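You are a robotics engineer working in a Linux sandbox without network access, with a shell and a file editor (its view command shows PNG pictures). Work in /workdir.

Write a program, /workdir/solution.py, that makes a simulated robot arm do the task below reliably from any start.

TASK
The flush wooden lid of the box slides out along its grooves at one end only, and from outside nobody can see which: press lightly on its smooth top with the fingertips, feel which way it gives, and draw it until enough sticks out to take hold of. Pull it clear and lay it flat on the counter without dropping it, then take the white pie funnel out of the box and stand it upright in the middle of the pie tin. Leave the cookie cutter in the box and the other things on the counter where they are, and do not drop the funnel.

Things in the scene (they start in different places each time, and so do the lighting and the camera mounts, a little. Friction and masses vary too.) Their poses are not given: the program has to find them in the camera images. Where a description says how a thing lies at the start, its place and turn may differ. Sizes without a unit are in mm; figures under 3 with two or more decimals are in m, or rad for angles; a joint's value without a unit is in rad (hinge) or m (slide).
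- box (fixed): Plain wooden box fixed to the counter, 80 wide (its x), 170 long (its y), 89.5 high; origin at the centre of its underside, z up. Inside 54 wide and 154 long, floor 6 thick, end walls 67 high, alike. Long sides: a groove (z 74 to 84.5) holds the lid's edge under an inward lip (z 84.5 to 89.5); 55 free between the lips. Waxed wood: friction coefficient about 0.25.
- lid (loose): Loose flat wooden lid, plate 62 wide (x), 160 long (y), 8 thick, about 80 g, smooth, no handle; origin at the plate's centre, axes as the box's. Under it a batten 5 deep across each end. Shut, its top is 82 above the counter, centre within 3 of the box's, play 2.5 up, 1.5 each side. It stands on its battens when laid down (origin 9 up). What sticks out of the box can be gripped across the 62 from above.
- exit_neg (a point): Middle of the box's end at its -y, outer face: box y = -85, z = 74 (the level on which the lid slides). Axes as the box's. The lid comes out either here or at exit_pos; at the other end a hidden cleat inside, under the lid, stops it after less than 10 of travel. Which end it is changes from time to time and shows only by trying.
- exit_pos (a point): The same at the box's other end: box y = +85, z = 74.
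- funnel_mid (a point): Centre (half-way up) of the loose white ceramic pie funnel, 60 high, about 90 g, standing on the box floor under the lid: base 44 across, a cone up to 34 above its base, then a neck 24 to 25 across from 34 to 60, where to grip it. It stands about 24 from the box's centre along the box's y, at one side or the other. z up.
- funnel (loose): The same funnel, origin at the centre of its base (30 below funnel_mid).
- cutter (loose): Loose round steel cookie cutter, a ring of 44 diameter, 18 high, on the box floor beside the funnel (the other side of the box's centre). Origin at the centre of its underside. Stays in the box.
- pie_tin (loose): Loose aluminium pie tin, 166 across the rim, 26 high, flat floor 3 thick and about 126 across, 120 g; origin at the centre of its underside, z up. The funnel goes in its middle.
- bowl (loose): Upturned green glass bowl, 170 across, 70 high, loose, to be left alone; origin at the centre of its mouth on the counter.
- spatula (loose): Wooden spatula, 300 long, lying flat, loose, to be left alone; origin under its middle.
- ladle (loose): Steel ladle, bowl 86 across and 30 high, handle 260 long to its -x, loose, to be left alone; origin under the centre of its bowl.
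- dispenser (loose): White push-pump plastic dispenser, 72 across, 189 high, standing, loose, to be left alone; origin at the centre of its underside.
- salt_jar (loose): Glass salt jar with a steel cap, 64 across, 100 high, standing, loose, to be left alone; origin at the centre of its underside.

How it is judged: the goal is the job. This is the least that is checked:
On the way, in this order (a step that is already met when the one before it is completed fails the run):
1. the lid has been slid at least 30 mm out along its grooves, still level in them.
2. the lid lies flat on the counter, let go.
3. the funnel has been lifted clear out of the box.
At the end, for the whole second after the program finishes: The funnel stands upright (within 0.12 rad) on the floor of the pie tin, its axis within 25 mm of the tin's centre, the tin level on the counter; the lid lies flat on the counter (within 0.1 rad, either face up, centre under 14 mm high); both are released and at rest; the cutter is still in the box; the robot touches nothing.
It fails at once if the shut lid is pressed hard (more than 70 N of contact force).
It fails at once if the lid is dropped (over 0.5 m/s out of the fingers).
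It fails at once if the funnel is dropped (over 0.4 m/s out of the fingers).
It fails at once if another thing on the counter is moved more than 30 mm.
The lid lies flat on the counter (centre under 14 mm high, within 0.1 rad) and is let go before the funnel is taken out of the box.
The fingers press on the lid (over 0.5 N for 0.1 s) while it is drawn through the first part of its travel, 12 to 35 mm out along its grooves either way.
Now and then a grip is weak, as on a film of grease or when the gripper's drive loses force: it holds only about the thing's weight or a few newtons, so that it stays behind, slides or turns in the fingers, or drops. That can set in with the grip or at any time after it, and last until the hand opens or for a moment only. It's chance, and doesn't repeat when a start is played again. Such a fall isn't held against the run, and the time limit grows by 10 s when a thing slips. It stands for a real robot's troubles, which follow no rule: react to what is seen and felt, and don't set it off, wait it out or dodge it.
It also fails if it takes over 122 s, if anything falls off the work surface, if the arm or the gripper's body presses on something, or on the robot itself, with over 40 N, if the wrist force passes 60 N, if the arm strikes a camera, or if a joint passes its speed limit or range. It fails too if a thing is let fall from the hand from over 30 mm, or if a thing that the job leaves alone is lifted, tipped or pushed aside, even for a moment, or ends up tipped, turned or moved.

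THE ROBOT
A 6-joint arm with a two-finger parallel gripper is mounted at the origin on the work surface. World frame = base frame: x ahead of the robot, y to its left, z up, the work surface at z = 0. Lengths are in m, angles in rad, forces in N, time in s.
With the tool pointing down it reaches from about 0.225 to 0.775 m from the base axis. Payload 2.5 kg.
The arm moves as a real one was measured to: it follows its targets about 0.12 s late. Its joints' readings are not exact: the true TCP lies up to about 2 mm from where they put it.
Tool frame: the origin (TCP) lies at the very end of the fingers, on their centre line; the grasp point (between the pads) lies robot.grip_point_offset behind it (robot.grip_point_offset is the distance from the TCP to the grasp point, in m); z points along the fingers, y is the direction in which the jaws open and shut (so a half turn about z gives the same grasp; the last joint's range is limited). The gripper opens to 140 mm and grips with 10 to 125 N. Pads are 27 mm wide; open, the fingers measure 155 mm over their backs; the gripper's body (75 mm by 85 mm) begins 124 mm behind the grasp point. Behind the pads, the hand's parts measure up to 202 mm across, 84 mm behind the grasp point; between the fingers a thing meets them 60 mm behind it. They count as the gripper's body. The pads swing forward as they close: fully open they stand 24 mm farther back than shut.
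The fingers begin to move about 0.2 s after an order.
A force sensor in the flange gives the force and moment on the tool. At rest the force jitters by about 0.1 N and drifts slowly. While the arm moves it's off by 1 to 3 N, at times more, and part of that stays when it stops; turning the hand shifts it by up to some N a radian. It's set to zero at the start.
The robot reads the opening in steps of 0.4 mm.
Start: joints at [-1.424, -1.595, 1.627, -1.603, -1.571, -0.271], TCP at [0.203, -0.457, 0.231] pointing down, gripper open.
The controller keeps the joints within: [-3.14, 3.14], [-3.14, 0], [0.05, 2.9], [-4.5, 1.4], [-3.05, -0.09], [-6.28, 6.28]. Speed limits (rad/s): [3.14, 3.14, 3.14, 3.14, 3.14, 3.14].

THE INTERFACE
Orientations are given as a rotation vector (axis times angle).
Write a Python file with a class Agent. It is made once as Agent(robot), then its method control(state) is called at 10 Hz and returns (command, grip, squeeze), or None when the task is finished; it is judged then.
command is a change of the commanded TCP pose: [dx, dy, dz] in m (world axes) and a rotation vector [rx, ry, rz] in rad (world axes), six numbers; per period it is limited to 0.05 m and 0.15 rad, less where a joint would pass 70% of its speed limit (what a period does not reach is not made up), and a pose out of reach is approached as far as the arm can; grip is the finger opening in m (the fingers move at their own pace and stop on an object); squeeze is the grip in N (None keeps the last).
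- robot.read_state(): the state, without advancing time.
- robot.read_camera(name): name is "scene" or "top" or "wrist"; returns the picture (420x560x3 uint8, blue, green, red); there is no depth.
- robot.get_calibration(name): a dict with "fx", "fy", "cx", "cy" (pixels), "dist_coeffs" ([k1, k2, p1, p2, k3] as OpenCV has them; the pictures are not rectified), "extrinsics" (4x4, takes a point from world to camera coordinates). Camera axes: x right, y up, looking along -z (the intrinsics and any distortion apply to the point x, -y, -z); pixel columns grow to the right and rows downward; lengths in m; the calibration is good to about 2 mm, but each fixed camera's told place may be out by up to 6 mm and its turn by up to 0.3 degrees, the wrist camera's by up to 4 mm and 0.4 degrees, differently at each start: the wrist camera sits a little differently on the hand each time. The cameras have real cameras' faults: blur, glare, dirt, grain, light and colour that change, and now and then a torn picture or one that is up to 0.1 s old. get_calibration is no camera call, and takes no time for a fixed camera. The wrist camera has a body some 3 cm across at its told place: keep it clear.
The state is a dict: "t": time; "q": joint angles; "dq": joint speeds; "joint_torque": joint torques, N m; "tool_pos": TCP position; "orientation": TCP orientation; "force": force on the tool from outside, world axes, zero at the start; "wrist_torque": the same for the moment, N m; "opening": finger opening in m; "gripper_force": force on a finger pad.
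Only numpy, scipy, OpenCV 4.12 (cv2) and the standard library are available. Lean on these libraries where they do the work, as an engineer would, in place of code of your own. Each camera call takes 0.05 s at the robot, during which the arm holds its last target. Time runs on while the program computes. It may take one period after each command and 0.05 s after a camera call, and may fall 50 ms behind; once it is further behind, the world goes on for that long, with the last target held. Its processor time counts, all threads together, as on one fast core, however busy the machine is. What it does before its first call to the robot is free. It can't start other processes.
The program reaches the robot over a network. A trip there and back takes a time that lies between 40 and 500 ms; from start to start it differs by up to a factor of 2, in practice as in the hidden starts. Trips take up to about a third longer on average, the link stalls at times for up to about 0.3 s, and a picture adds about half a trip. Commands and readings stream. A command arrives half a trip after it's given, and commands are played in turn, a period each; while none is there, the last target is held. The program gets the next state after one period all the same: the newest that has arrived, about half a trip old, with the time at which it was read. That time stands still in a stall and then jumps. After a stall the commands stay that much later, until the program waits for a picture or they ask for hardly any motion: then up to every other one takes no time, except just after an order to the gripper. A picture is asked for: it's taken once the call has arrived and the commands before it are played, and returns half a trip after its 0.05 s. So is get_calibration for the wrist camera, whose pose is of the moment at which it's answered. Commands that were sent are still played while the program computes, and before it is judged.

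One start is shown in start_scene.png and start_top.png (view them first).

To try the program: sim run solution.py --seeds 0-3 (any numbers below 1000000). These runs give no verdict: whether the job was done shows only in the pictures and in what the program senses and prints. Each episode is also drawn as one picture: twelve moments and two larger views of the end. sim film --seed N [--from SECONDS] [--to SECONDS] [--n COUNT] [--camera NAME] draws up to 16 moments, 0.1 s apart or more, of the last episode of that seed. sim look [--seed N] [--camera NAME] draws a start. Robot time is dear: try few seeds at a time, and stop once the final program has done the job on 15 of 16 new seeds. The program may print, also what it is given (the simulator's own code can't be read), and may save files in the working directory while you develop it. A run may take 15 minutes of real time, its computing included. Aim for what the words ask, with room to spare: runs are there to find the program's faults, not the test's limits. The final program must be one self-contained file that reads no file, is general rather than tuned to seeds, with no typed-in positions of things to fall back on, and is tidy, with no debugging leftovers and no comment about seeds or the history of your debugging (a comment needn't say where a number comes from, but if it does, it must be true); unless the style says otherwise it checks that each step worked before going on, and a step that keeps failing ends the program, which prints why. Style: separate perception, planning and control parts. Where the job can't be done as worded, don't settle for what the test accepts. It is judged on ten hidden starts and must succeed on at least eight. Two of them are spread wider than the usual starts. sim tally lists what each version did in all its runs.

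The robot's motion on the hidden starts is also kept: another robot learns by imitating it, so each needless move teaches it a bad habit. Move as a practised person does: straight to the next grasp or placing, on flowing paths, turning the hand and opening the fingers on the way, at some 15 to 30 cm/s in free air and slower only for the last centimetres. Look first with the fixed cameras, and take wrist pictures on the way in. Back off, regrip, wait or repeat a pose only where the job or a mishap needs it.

View /workdir/start_scene.png

View /workdir/start_top.png

```bash
cd /workdir; ls -la; sim --help; sim run --help; sim look --help; sim film --help; nproc; python3 -V
```

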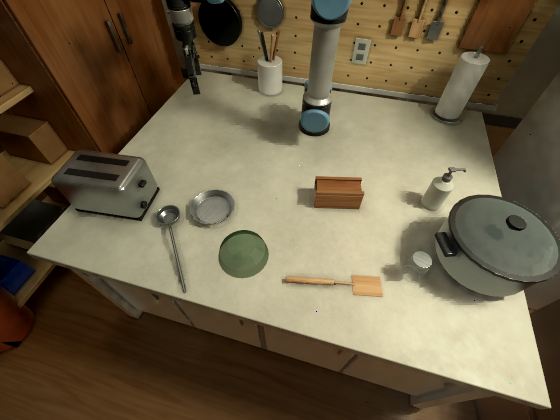

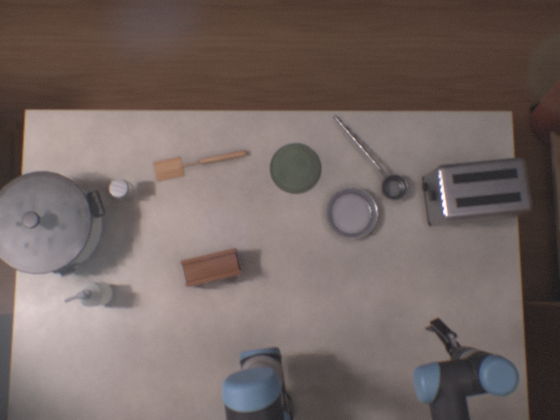

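```text
total 560
drwxr-xr-x  3 agent agent   4096 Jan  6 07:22 .
drwxr-xr-x 23 root  root    4096 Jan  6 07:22 ..
drwxr-xr-x  2 agent agent   4096 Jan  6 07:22 pics
-rw-r--r--  1 agent agent 274336 Jan  1  1970 start_scene.png
-rw-r--r--  1 agent agent 283372 Jan  1  1970 start_top.png
usage: sim [-h] {run,look,film,tally} ...

positional arguments:
  {run,look,film,tally}

options:
  -h, --help            show this help message and exit
usage: sim run [-h] [--seeds SEEDS] [--film] program

positional arguments:
  program

options:
  -h, --help     show this help message and exit
  --seeds SEEDS
  --film
usage: sim look [-h] [--seed SEED] [--camera CAMERA]

options:
  -h, --help       show this help message and exit
  --seed SEED
  --camera CAMERA
usage: sim film [-h] [--seed SEED] [--from START] [--to STOP] [--n N]
                [--camera CAMERA]

options:
  -h, --help       show this help message and exit
  --seed SEED
  --from START
  --to STOP
  --n N
  --camera CAMERA
4
Python 3.13.15
```

```bash
cd /workdir; mkdir -p dev data; cat > dev/probe.py <<'E'
import numpy as np, cv2, pickle, time, os, glob
class Agent:
    def __init__(s, robot):
        s.r=robot
        print([a for a in dir(robot) if not a.startswith('_')], robot.grip_point_offset)
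    def control(s, st):
        d={'st':st}
        for n in ('scene','top','wrist'):
            d[n]=s.r.read_camera(n); d[n+'_c']=s.r.get_calibration(n)
            print(n,d[n+'_c'], s.r.read_state()['t'])
        print(st)
        k=len(glob.glob('/workdir/data/p*.pkl'))
        pickle.dump(d,open('/workdir/data/p%d.pkl'%k,'wb'))
        return None
E
sim run dev/probe.py --seeds 0; ls data pics; sim look --seed 1; sim look --seed 1 --camera wrist; sim tally; python3 -c "import cv2,scipy,matplotlib"
```

```text
seed 0: ran (2.79 s)
  peaks (forces smoothed over 0.04 s; joint_speed as a share of its limit): {'wrist_N': 0.03, 'joint_speed': 0.0}
  printed:
    ['IKError', 'get_calibration', 'grip_point_offset', 'read_camera', 'read_state'] 0.0188
    scene {'fx': 290.65555555555557, 'fy': 290.65555555555557, 'cx': 279.5, 'cy': 209.5, 'dist_coeffs': array([ 0.001 , -0.0002,  0.    ,  0.    ,  0.    ]), 'extrinsics': array([[-0.28188812,  0.95942301,  0.00682466,  0.15830121],
           [-0.7662257 , -0.22939442,  0.60023027,  0.39162009],
           [ 0.57744027,  0.16396855,  0.79979813, -1.40043634],
           [ 0.        ,  0.        ,  0.        ,  1.        ]])} 0.3
    top {'fx': 533.1374999999999, 'fy': 533.1374999999999, 'cx': 277.3125, 'cy': 218.6, 'dist_coeffs': array([0.0073, 0.    , 0.    , 0.    , 0.    ]), 'extrinsics': array([[-7.33066459e-03, -9.99972839e-01,  7.62751612e-04,
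            -1.07996899e-02],
           [ 9.91586550e-01, -7.17060008e-03,  1.29246652e-01,
            -5.83323680e-01],
           [-1.29237672e-01,  1.70379810e-03,  9.91612183e-01,
            -1.62492326e+00],
           [ 0.00000000e+00,  0.00000000e+00,  0.00000000e+00,
             1.00000000e+00]])} 0.7167
    wrist {'fx': 378.74666666666667, 'fy': 379.75, 'cx': 279.5, 'cy': 209.5, 'dist_coeffs': array([-0.06652,  0.06   ,  0.     ,  0.     ,  0.     ]), 'extrinsics': array([[-9.13851016e-01, -4.06049652e-01,  3.89157774e-05,
             2.39628772e-02],
           [ 3.94739848e-01, -8.88419747e-01, -2.34287870e-01,
            -4.55654497e-01],
           [ 9.51670817e-02, -2.14088847e-01,  9.72167266e-01,
            -5.78336112e-01],
           [ 0.00000000e+00,  0.00000000e+00,  0.00000000e+00,
             1.00000000e+00]])} 1.375
    {'t': 0.0, 'q': array([-1.424316, -1.594512,  1.627224, -1.6035  , -1.5708  , -0.271344]), 'dq': array([ 0.00138068, -0.00079551, -0.0027196 , -0.00134883, -0.00246487,
            0.00013318]), 'joint_torque': array([ 5.03999811e-02, -2.25101110e+01, -2.36905492e+01, -2.69986695e+00,
           -1.83551630e-02,  2.51306163e-02]), 'tool_pos': array([ 0.2028726 , -0.45699248,  0.23119284]), 'orientation': array([-2.63385542e+00,  1.71242111e+00,  1.29801752e-05]), 'force': array([0., 0., 0.]), 'wrist_torque': array([-2.76109733e-05, -3.88495216e-04,  2.35004796e-04]), 'gripper_force': 0.0, 'opening': 0.139875}
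1 run
data:
p0.pkl

pics:
picture: /workdir/pics/look_1.png
picture: /workdir/pics/look_2.png
version 1, dev/probe.py: 1 runs, on seeds 0; peak wrist force 0 N, highest fall 0 mm, largest shift of a thing to be left alone 0 mm
The program as it stands hasn't run.
Traceback (most recent call last):
  File "<string>", line 1, in <module>
    import cv2,scipy,matplotlib
ModuleNotFoundError: No module named 'matplotlib'
```

View /workdir/pics/look_1.png

View /workdir/pics/look_2.png

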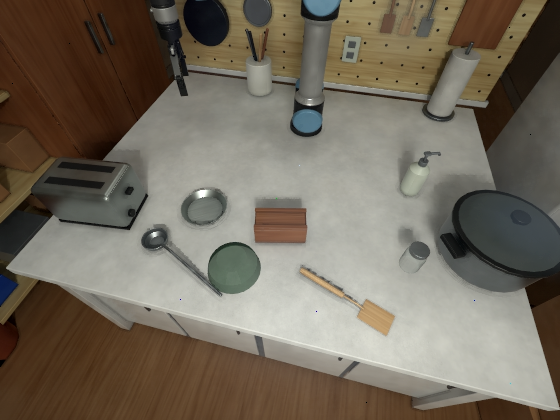

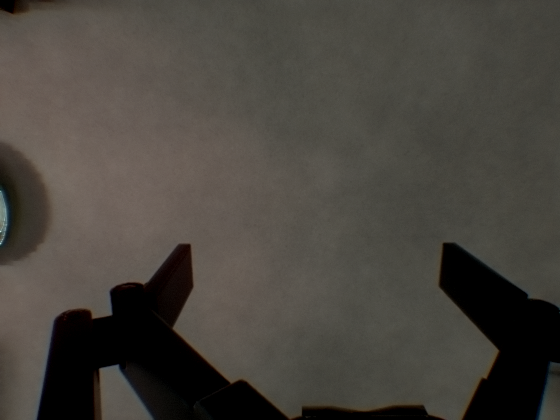

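```bash
cd /workdir; for s in $(seq 2 21); do p=$(sim look --seed $s --camera top | awk '{print $2}'); cp $p data/top_$s.png;  done; python3 -c "
import cv2,numpy as np
im=[cv2.imread(f'data/top_{s}.png')[80:420] for s in range(2,22)]
print(im[0].shape)
cv2.imwrite('data/m.png',np.vstack([np.hstack(im[i*4:i*4+4]) for i in range(5)]))"
```

View /workdir/data/m.png

```text
(340, 560, 3)
```

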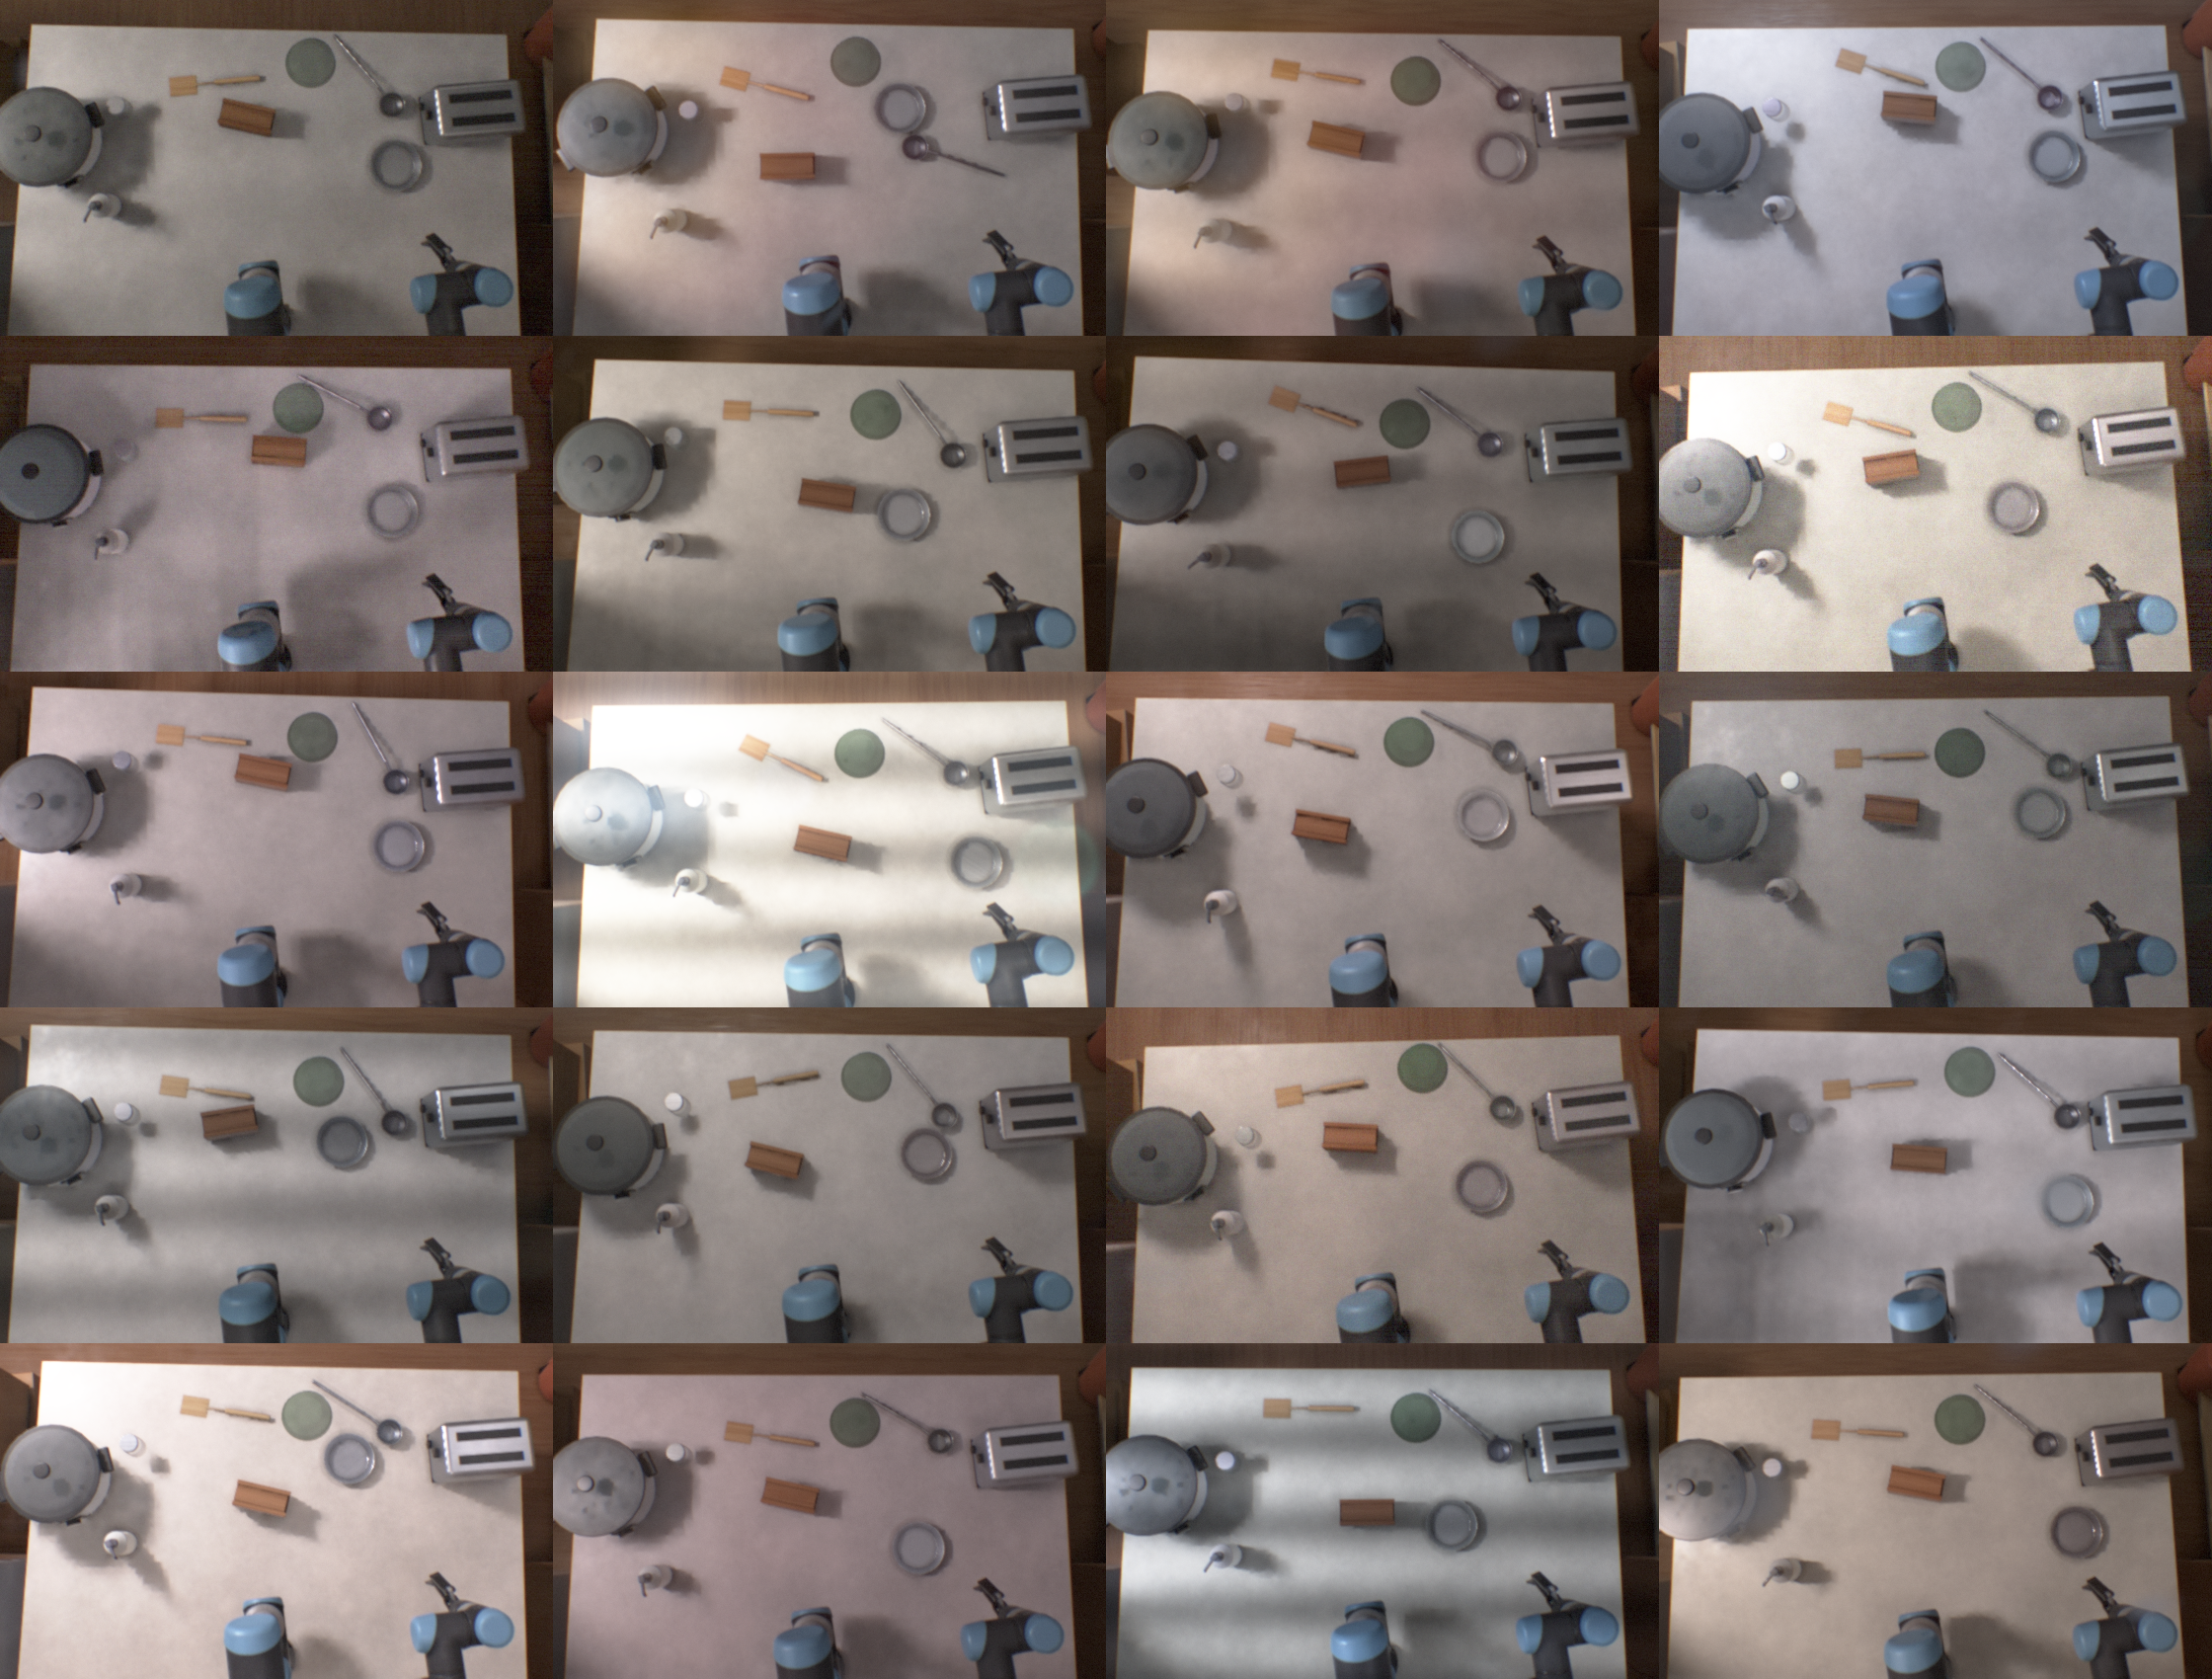

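```bash
cd /workdir; for s in $(seq 2 41); do p=$(sim look --seed $s --camera scene | awk '{print $2}'); mv $p data/scene_$s.png;  done;  for s in $(seq 22 41); do p=$(sim look --seed $s --camera top | awk '{print $2}'); mv $p data/top_$s.png;  done; python3 -c "
import cv2,numpy as np,pickle
from scipy.spatial.transform import Rotation as R
np.set_printoptions(precision=4,suppress=True)
d=pickle.load(open('data/p0.pkl','rb'));s=d['st']
T=np.eye(4);T[:3,:3]=R.from_rotvec(s['orientation']).as_matrix();T[:3,3]=s['tool_pos']
print(T);print(np.linalg.inv(T)@np.linalg.inv(d['wrist_c']['extrinsics']))
for n in ('top','scene'):print(np.linalg.inv(d[n+'_c']['extrinsics']))
a=[cv2.resize(cv2.imread(f'data/top_{s}.png')[110:330,170:450],None,fx=2,fy=2,interpolation=cv2.INTER_CUBIC) for s in (9,11,12,20)]
b=[cv2.resize(cv2.imread(f'data/scene_{s}.png')[110:330,130:410],None,fx=2,fy=2,interpolation=cv2.INTER_CUBIC) for s in (9,11,12,20)]
cv2.imwrite('data/m.png',np.vstack([np.hstack(a),np.hstack(b)]))
im=[cv2.imread(f'data/top_{s}.png')[80:420] for s in range(22,42)]
cv2.imwrite('data/m2.png',cv2.resize(np.vstack([np.hstack(im[i*4:i*4+4]) for i in range(5)]),None,fx=.75,fy=.75,interpolation=cv2.INTER_AREA))"
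```

View /workdir/data/m.png

View /workdir/data/m2.png

```text
[[ 0.4058 -0.914  -0.      0.2029]
 [-0.914  -0.4058  0.     -0.457 ]
 [-0.      0.     -1.      0.2312]
 [ 0.      0.      0.      1.    ]]
[[ 0.0003  0.9722  0.2343  0.0785]
 [ 1.     -0.0003 -0.0001 -0.0242]
 [-0.      0.2343 -0.9722 -0.2243]
 [ 0.      0.      0.      1.    ]]
[[-0.0073  0.9916 -0.1292  0.3683]
 [-1.     -0.0072  0.0017 -0.0122]
 [ 0.0008  0.1292  0.9916  1.6867]
 [ 0.      0.      0.      1.    ]]
[[-0.2819 -0.7662  0.5774  1.1534]
 [ 0.9594 -0.2294  0.164   0.1676]
 [ 0.0068  0.6002  0.7998  0.8839]
 [ 0.      0.      0.      1.    ]]
```

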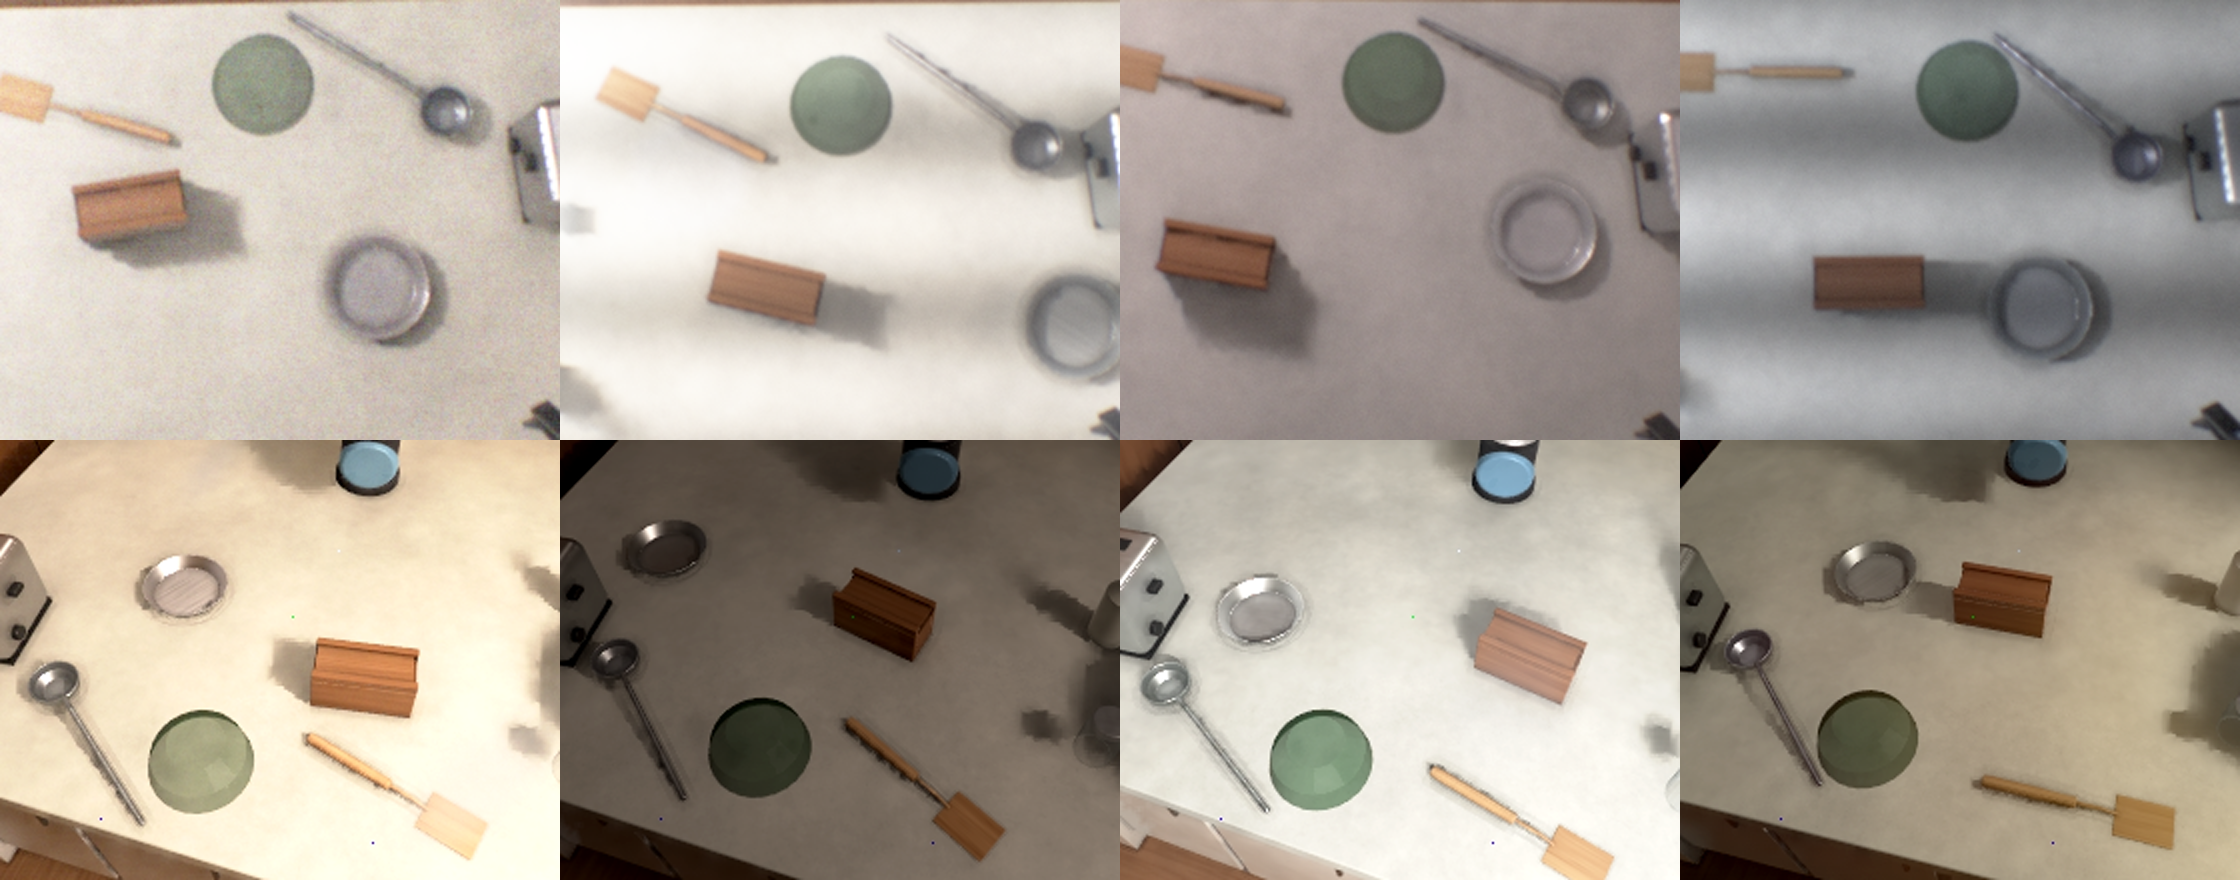

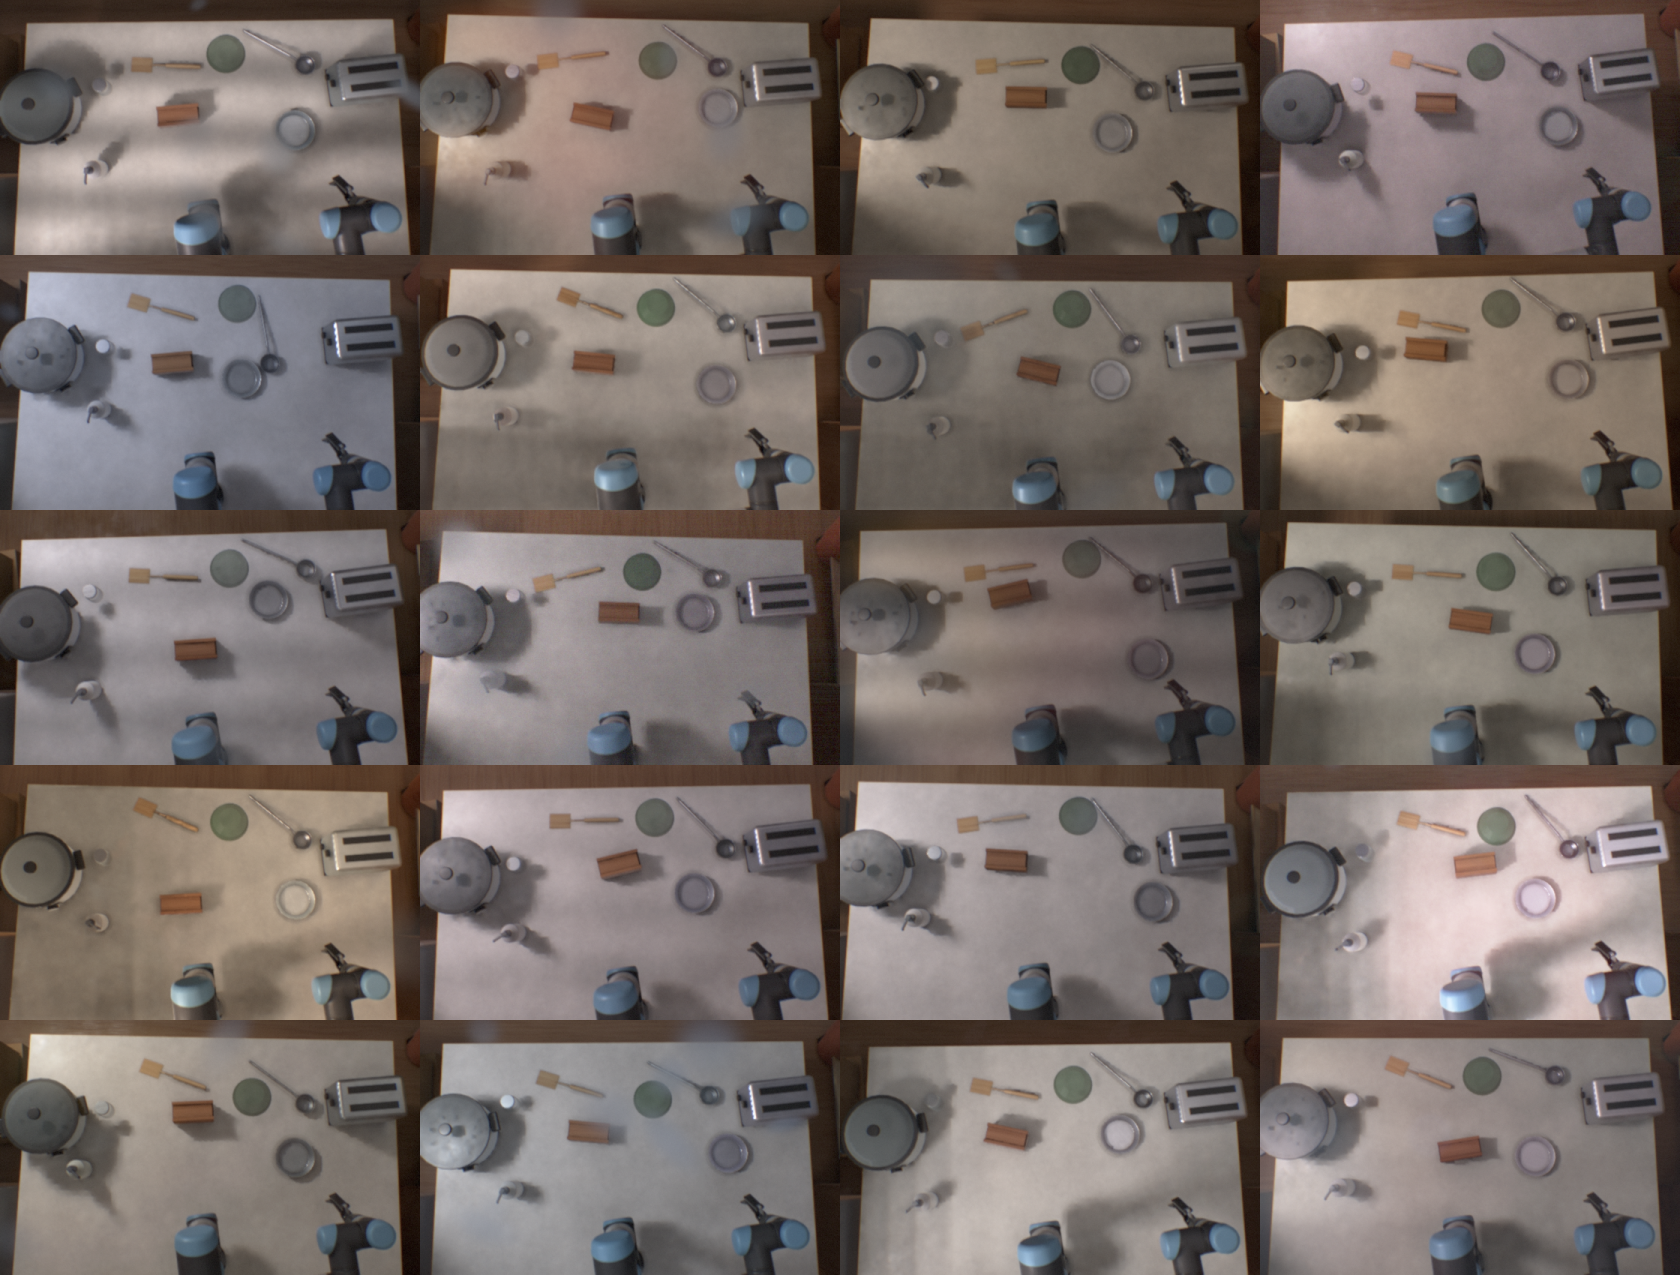

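```bash
cd /workdir; cat > dev/per.py <<'E'
import cv2, numpy as np
from scipy.optimize import least_squares
from scipy.spatial.transform import Rotation
cv2.setNumThreads(1)
BOX_W, BOX_L, BOX_H = 0.080, 0.170, 0.0895

class View:
    def __init__(self, image, calib, world_to_camera=None):
        self.image = image
        self.K = np.array([[calib["fx"], 0, calib["cx"]], [0, calib["fy"], calib["cy"]], [0, 0, 1.0]])
        self.dist = np.asarray(calib["dist_coeffs"], float)
        E = np.asarray(calib["extrinsics"] if world_to_camera is None else world_to_camera)
        E = np.diag([1.0, -1, -1, 1]) @ E
        self.R, self.t = E[:3, :3], E[:3, 3]
        self.centre = -self.R.T @ self.t
    def project(self, points):
        c = np.asarray(points, float) @ self.R.T + self.t
        xy = c[..., :2] / np.maximum(c[..., 2:], 1e-3)
        r2 = np.minimum((xy ** 2).sum(-1, keepdims=True), 2.0)
        k1, k2, _, _, k3 = self.dist
        return xy * (1 + r2 * (k1 + r2 * (k2 + r2 * k3))) * self.K[[0, 1], [0, 1]] + self.K[:2, 2]
    def sample(self, picture, points):
        uv = self.project(points).astype(np.float32)
        return cv2.remap(picture, uv[..., 0], uv[..., 1], cv2.INTER_LINEAR, borderMode=cv2.BORDER_REPLICATE)

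RES=0.003
GX,GY=np.meshgrid(np.arange(0.1,0.9,RES),np.arange(-0.7,0.7,RES),indexing='ij')
def plane(z): return np.dstack([GX,GY,np.full_like(GX,z)])
REACH=(np.hypot(GX,GY)>0.25)&(np.hypot(GX,GY)<0.82)&(GX>0.15)&(GX<0.8)
def logs(im,s=0.7): return np.log(cv2.GaussianBlur(im.astype(np.float32),(0,0),s)+8)
def find_box(v):
    L=logs(v.image); red=v.sample(L[...,2]-L[...,1],plane(0.08))
    red=np.clip(red-np.median(red[REACH]),0,0.4)
    best=(-1,)
    a=np.arange(-38,39)*RES; X,Y=np.meshgrid(a,a,indexing='ij')
    for yaw in np.arange(-np.pi/2,np.pi/2,np.pi/24):
        u=abs(X*np.cos(yaw)+Y*np.sin(yaw))-BOX_W/2; w=abs(-X*np.sin(yaw)+Y*np.cos(yaw))-BOX_L/2
        d=np.maximum(u,w); i=d<0; o=(d>0.003)&(d<0.02)
        s=cv2.filter2D(red,-1,(i/i.sum()-o/o.sum()).astype(np.float32))*REACH
        k=s.argmax()
        if s.flat[k]>best[0]: best=(s.flat[k],GX.flat[k],GY.flat[k],yaw)
    return best
def ring_score(v,rad,z):
    L=logs(v.image); g=v.sample(L.mean(2),plane(z))
    gx=cv2.Sobel(g,-1,0,1)/8; gy=cv2.Sobel(g,-1,1,0)/8
    m2=gx*gx+gy*gy; den=m2+max(0.012,2*np.median(np.sqrt(m2[REACH])))**2
    a=np.arange(-32,33)*RES; X,Y=np.meshgrid(a,a,indexing='ij'); r=np.hypot(X,Y)+1e-9
    k=np.exp(-0.5*((r-rad)/0.003)**2); k/=k.sum()
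    return cv2.filter2D((gx*gx-gy*gy)/den,-1,(k*(X*X-Y*Y)/r**2).astype(np.float32))+cv2.filter2D(2*gx*gy/den,-1,(k*2*X*Y/r**2).astype(np.float32))
def find_tin(v):
    s=(ring_score(v,0.063,0.003)+ring_score(v,0.081,0.026))/2
    L=logs(v.image); g=cv2.blur(v.sample(L[...,1]-(L[...,0]+L[...,2])/2,plane(0.02)),(25,25))
    g-=np.median(g[REACH])
    s=s*REACH*(g<0.09)
    k=s.argmax(); s2=(s*(np.hypot(GX-GX.flat[k],GY-GY.flat[k])>0.05)).max()
    return s.flat[k],GX.flat[k],GY.flat[k],s2,g.flat[k],g[REACH].max()
if __name__=='__main__':
    import pickle,time
    d=pickle.load(open('data/p0.pkl','rb'))
    for s in range(2,42):
        v=View(cv2.imread(f'data/top_{s}.png'),d['top_c']);w=View(cv2.imread(f'data/scene_{s}.png'),d['scene_c'])
        t=time.time();b=find_box(v);ti=find_tin(v);t=time.time()-t
        print(s,np.round(b,3),np.round(ti,3),np.round(find_tin(w),3),round(t,2))
E
python3 dev/per.py
```

```text
2 [ 0.249  0.64   0.068 -0.262] [ 0.688  0.493 -0.394  0.347  0.001  0.06 ] [ 0.659  0.49  -0.376  0.342 -0.013  0.284] 0.47
3 [0.22  0.49  0.104 0.   ] [ 0.742  0.679 -0.25   0.304 -0.003  0.042] [ 0.689  0.652 -0.202  0.361 -0.02   0.087] 0.44
4 [ 0.204  0.571  0.116 -0.262] [ 0.701  0.523 -0.394  0.345 -0.005  0.1  ] [ 0.719  0.565 -0.388  0.308 -0.031  0.167] 0.45
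5 [ 0.196  0.676  0.059 -0.131] [ 0.729  0.529 -0.388  0.498  0.001  0.07 ] [ 0.579  0.496 -0.397  0.351 -0.001  0.124] 0.46
6 [ 0.221  0.649 -0.028 -0.131] [ 0.613  0.472 -0.382  0.532  0.003  0.108] [ 0.535  0.496 -0.403  0.39  -0.013  0.131] 0.43
7 [ 0.249  0.508 -0.016 -0.131] [ 0.663  0.445 -0.265  0.332 -0.01   0.099] [ 0.655  0.448 -0.229  0.404 -0.018  0.158] 0.35
8 [0.251 0.583 0.041 0.131] [ 0.635  0.382 -0.346  0.593  0.004  0.091] [ 0.558  0.445 -0.313  0.326  0.006  0.128] 0.33
9 [0.213 0.601 0.116 0.131] [ 0.687  0.481 -0.256  0.559 -0.029  0.076] [ 0.65   0.463 -0.262  0.429 -0.043  0.092] 0.44
10 [ 0.232  0.694  0.017 -0.262] [ 0.686  0.475 -0.409  0.368 -0.011  0.085] [ 0.547  0.406 -0.436  0.407 -0.034  0.124] 0.41
11 [ 0.211  0.472 -0.001 -0.262] [ 0.656  0.415 -0.469  0.527 -0.007  0.082] [ 0.61   0.418 -0.457  0.34  -0.029  0.194] 0.31
12 [ 0.266  0.523  0.164 -0.131] [ 0.626  0.553 -0.364  0.361 -0.012  0.121] [ 0.571  0.556 -0.328  0.309 -0.019  0.16 ] 0.35
13 [ 0.202  0.577  0.113 -0.131] [ 0.709  0.577 -0.343  0.47   0.01   0.097] [ 0.674  0.598 -0.334  0.373  0.008  0.126] 0.39
14 [0.195 0.652 0.122 0.131] [ 0.683  0.586 -0.235  0.597 -0.003  0.084] [ 0.632  0.553 -0.232  0.437 -0.014  0.165] 0.33
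15 [ 0.221  0.529  0.146 -0.262] [ 0.755  0.553 -0.331  0.548 -0.018  0.075] [ 0.663  0.553 -0.328  0.41  -0.028  0.126] 0.39
16 [ 0.235  0.601  0.077 -0.131] [ 0.723  0.451 -0.334  0.357 -0.018  0.123] [ 0.687  0.466 -0.298  0.378 -0.027  0.124] 0.35
17 [ 0.215  0.535  0.029 -0.131] [ 0.617  0.403 -0.433  0.296  0.009  0.101] [ 0.674  0.436 -0.418  0.356  0.011  0.121] 0.39
18 [ 0.204  0.523  0.026 -0.262] [ 0.752  0.661 -0.247  0.605 -0.014  0.081] [ 0.698  0.643 -0.22   0.31  -0.02   0.117] 0.39
19 [ 0.222  0.532  0.098 -0.262] [ 0.658  0.37  -0.322  0.391  0.014  0.117] [ 0.654  0.397 -0.298  0.365  0.013  0.157] 0.38
20 [0.251 0.481 0.026 0.   ] [ 0.627  0.442 -0.25   0.3   -0.014  0.11 ] [ 0.671  0.421 -0.259  0.362 -0.027  0.122] 0.38
21 [ 0.245  0.571  0.038 -0.131] [ 0.763  0.421 -0.451  0.352 -0.029  0.109] [ 0.625  0.445 -0.499  0.332 -0.085  0.162] 0.38
22 [0.232 0.538 0.107 0.131] [ 0.618  0.478 -0.376  0.527 -0.002  0.09 ] [ 0.607  0.493 -0.322  0.453 -0.05   0.056] 0.4
23 [ 0.205  0.532  0.128 -0.131] [ 0.587  0.772 -0.142  0.558  0.082  0.092] [ 0.654  0.571 -0.367  0.399 -0.032  0.209] 0.39
24 [0.236 0.607 0.074 0.   ] [ 0.656  0.472 -0.289  0.333 -0.012  0.121] [ 0.651  0.46  -0.256  0.432 -0.019  0.174] 0.38
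25 [0.186 0.583 0.113 0.   ] [ 0.736  0.493 -0.388  0.355  0.017  0.112] [ 0.65   0.46  -0.358  0.367  0.01   0.152] 0.39
26 [0.212 0.565 0.131 0.131] [ 0.703  0.496 -0.148  0.343  0.003  0.064] [ 0.617  0.508 -0.112  0.336  0.005  0.1  ] 0.42
27 [ 0.267  0.565  0.125 -0.131] [ 0.644  0.49  -0.382  0.328 -0.031  0.154] [ 0.588  0.49  -0.337  0.355 -0.048  0.184] 0.4
28 [ 0.247  0.532  0.026 -0.262] [ 0.722  0.496 -0.271  0.314 -0.024  0.113] [ 0.568  0.541 -0.262  0.401 -0.032  0.151] 0.39
29 [ 0.235  0.619  0.155 -0.131] [ 0.727  0.499 -0.433  0.583 -0.014  0.07 ] [ 0.643  0.505 -0.358  0.389 -0.025  0.069] 0.34
30 [0.266 0.436 0.038 0.   ] [ 0.757  0.643 -0.271  0.601 -0.005  0.06 ] [ 0.73   0.676 -0.259  0.338 -0.009  0.085] 0.3
31 [0.236 0.586 0.023 0.   ] [ 0.666  0.592 -0.283  0.412 -0.031  0.12 ] [ 0.656  0.634 -0.292  0.379 -0.042  0.167] 0.4
32 [0.204 0.664 0.14  0.262] [ 0.641  0.403 -0.433  0.331 -0.025  0.059] [ 0.635  0.37  -0.409  0.533 -0.056  0.078] 0.45
33 [ 0.283  0.55  -0.025 -0.131] [ 0.797  0.421 -0.292  0.301 -0.064  0.103] [ 0.7    0.406 -0.244  0.38  -0.08   0.147] 0.47
34 [0.253 0.439 0.095 0.   ] [ 0.658  0.457 -0.4    0.368 -0.002  0.118] [ 0.44   0.43  -0.391  0.317 -0.004  0.153] 0.45
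35 [0.235 0.601 0.023 0.262] [ 0.698  0.487 -0.28   0.53  -0.018  0.083] [ 0.665  0.496 -0.277  0.327 -0.029  0.098] 0.34
36 [ 0.232  0.616  0.155 -0.131] [ 0.715  0.439 -0.445  0.447 -0.012  0.075] [ 0.659  0.496 -0.454  0.379 -0.026  0.138] 0.43
37 [ 0.201  0.595 -0.043  0.131] [ 0.656  0.46  -0.304  0.282 -0.024  0.11 ] [ 0.631  0.496 -0.259  0.34  -0.041  0.279] 0.43
38 [0.241 0.628 0.047 0.   ] [ 0.685  0.445 -0.37   0.648 -0.005  0.091] [ 0.631  0.451 -0.343  0.35  -0.007  0.116] 0.44
39 [ 0.182  0.547  0.146 -0.131] [ 0.698  0.472 -0.433  0.308 -0.031  0.101] [ 0.643  0.508 -0.433  0.358 -0.054  0.174] 0.46
40 [ 0.244  0.529  0.155 -0.262] [ 0.831  0.541 -0.316  0.376 -0.022  0.106] [ 0.642  0.526 -0.283  0.415 -0.062  0.102] 0.42
41 [0.268 0.478 0.02  0.131] [ 0.679  0.451 -0.295  0.262 -0.04   0.1  ] [ 0.669  0.439 -0.295  0.354 -0.063  0.211] 0.43
```

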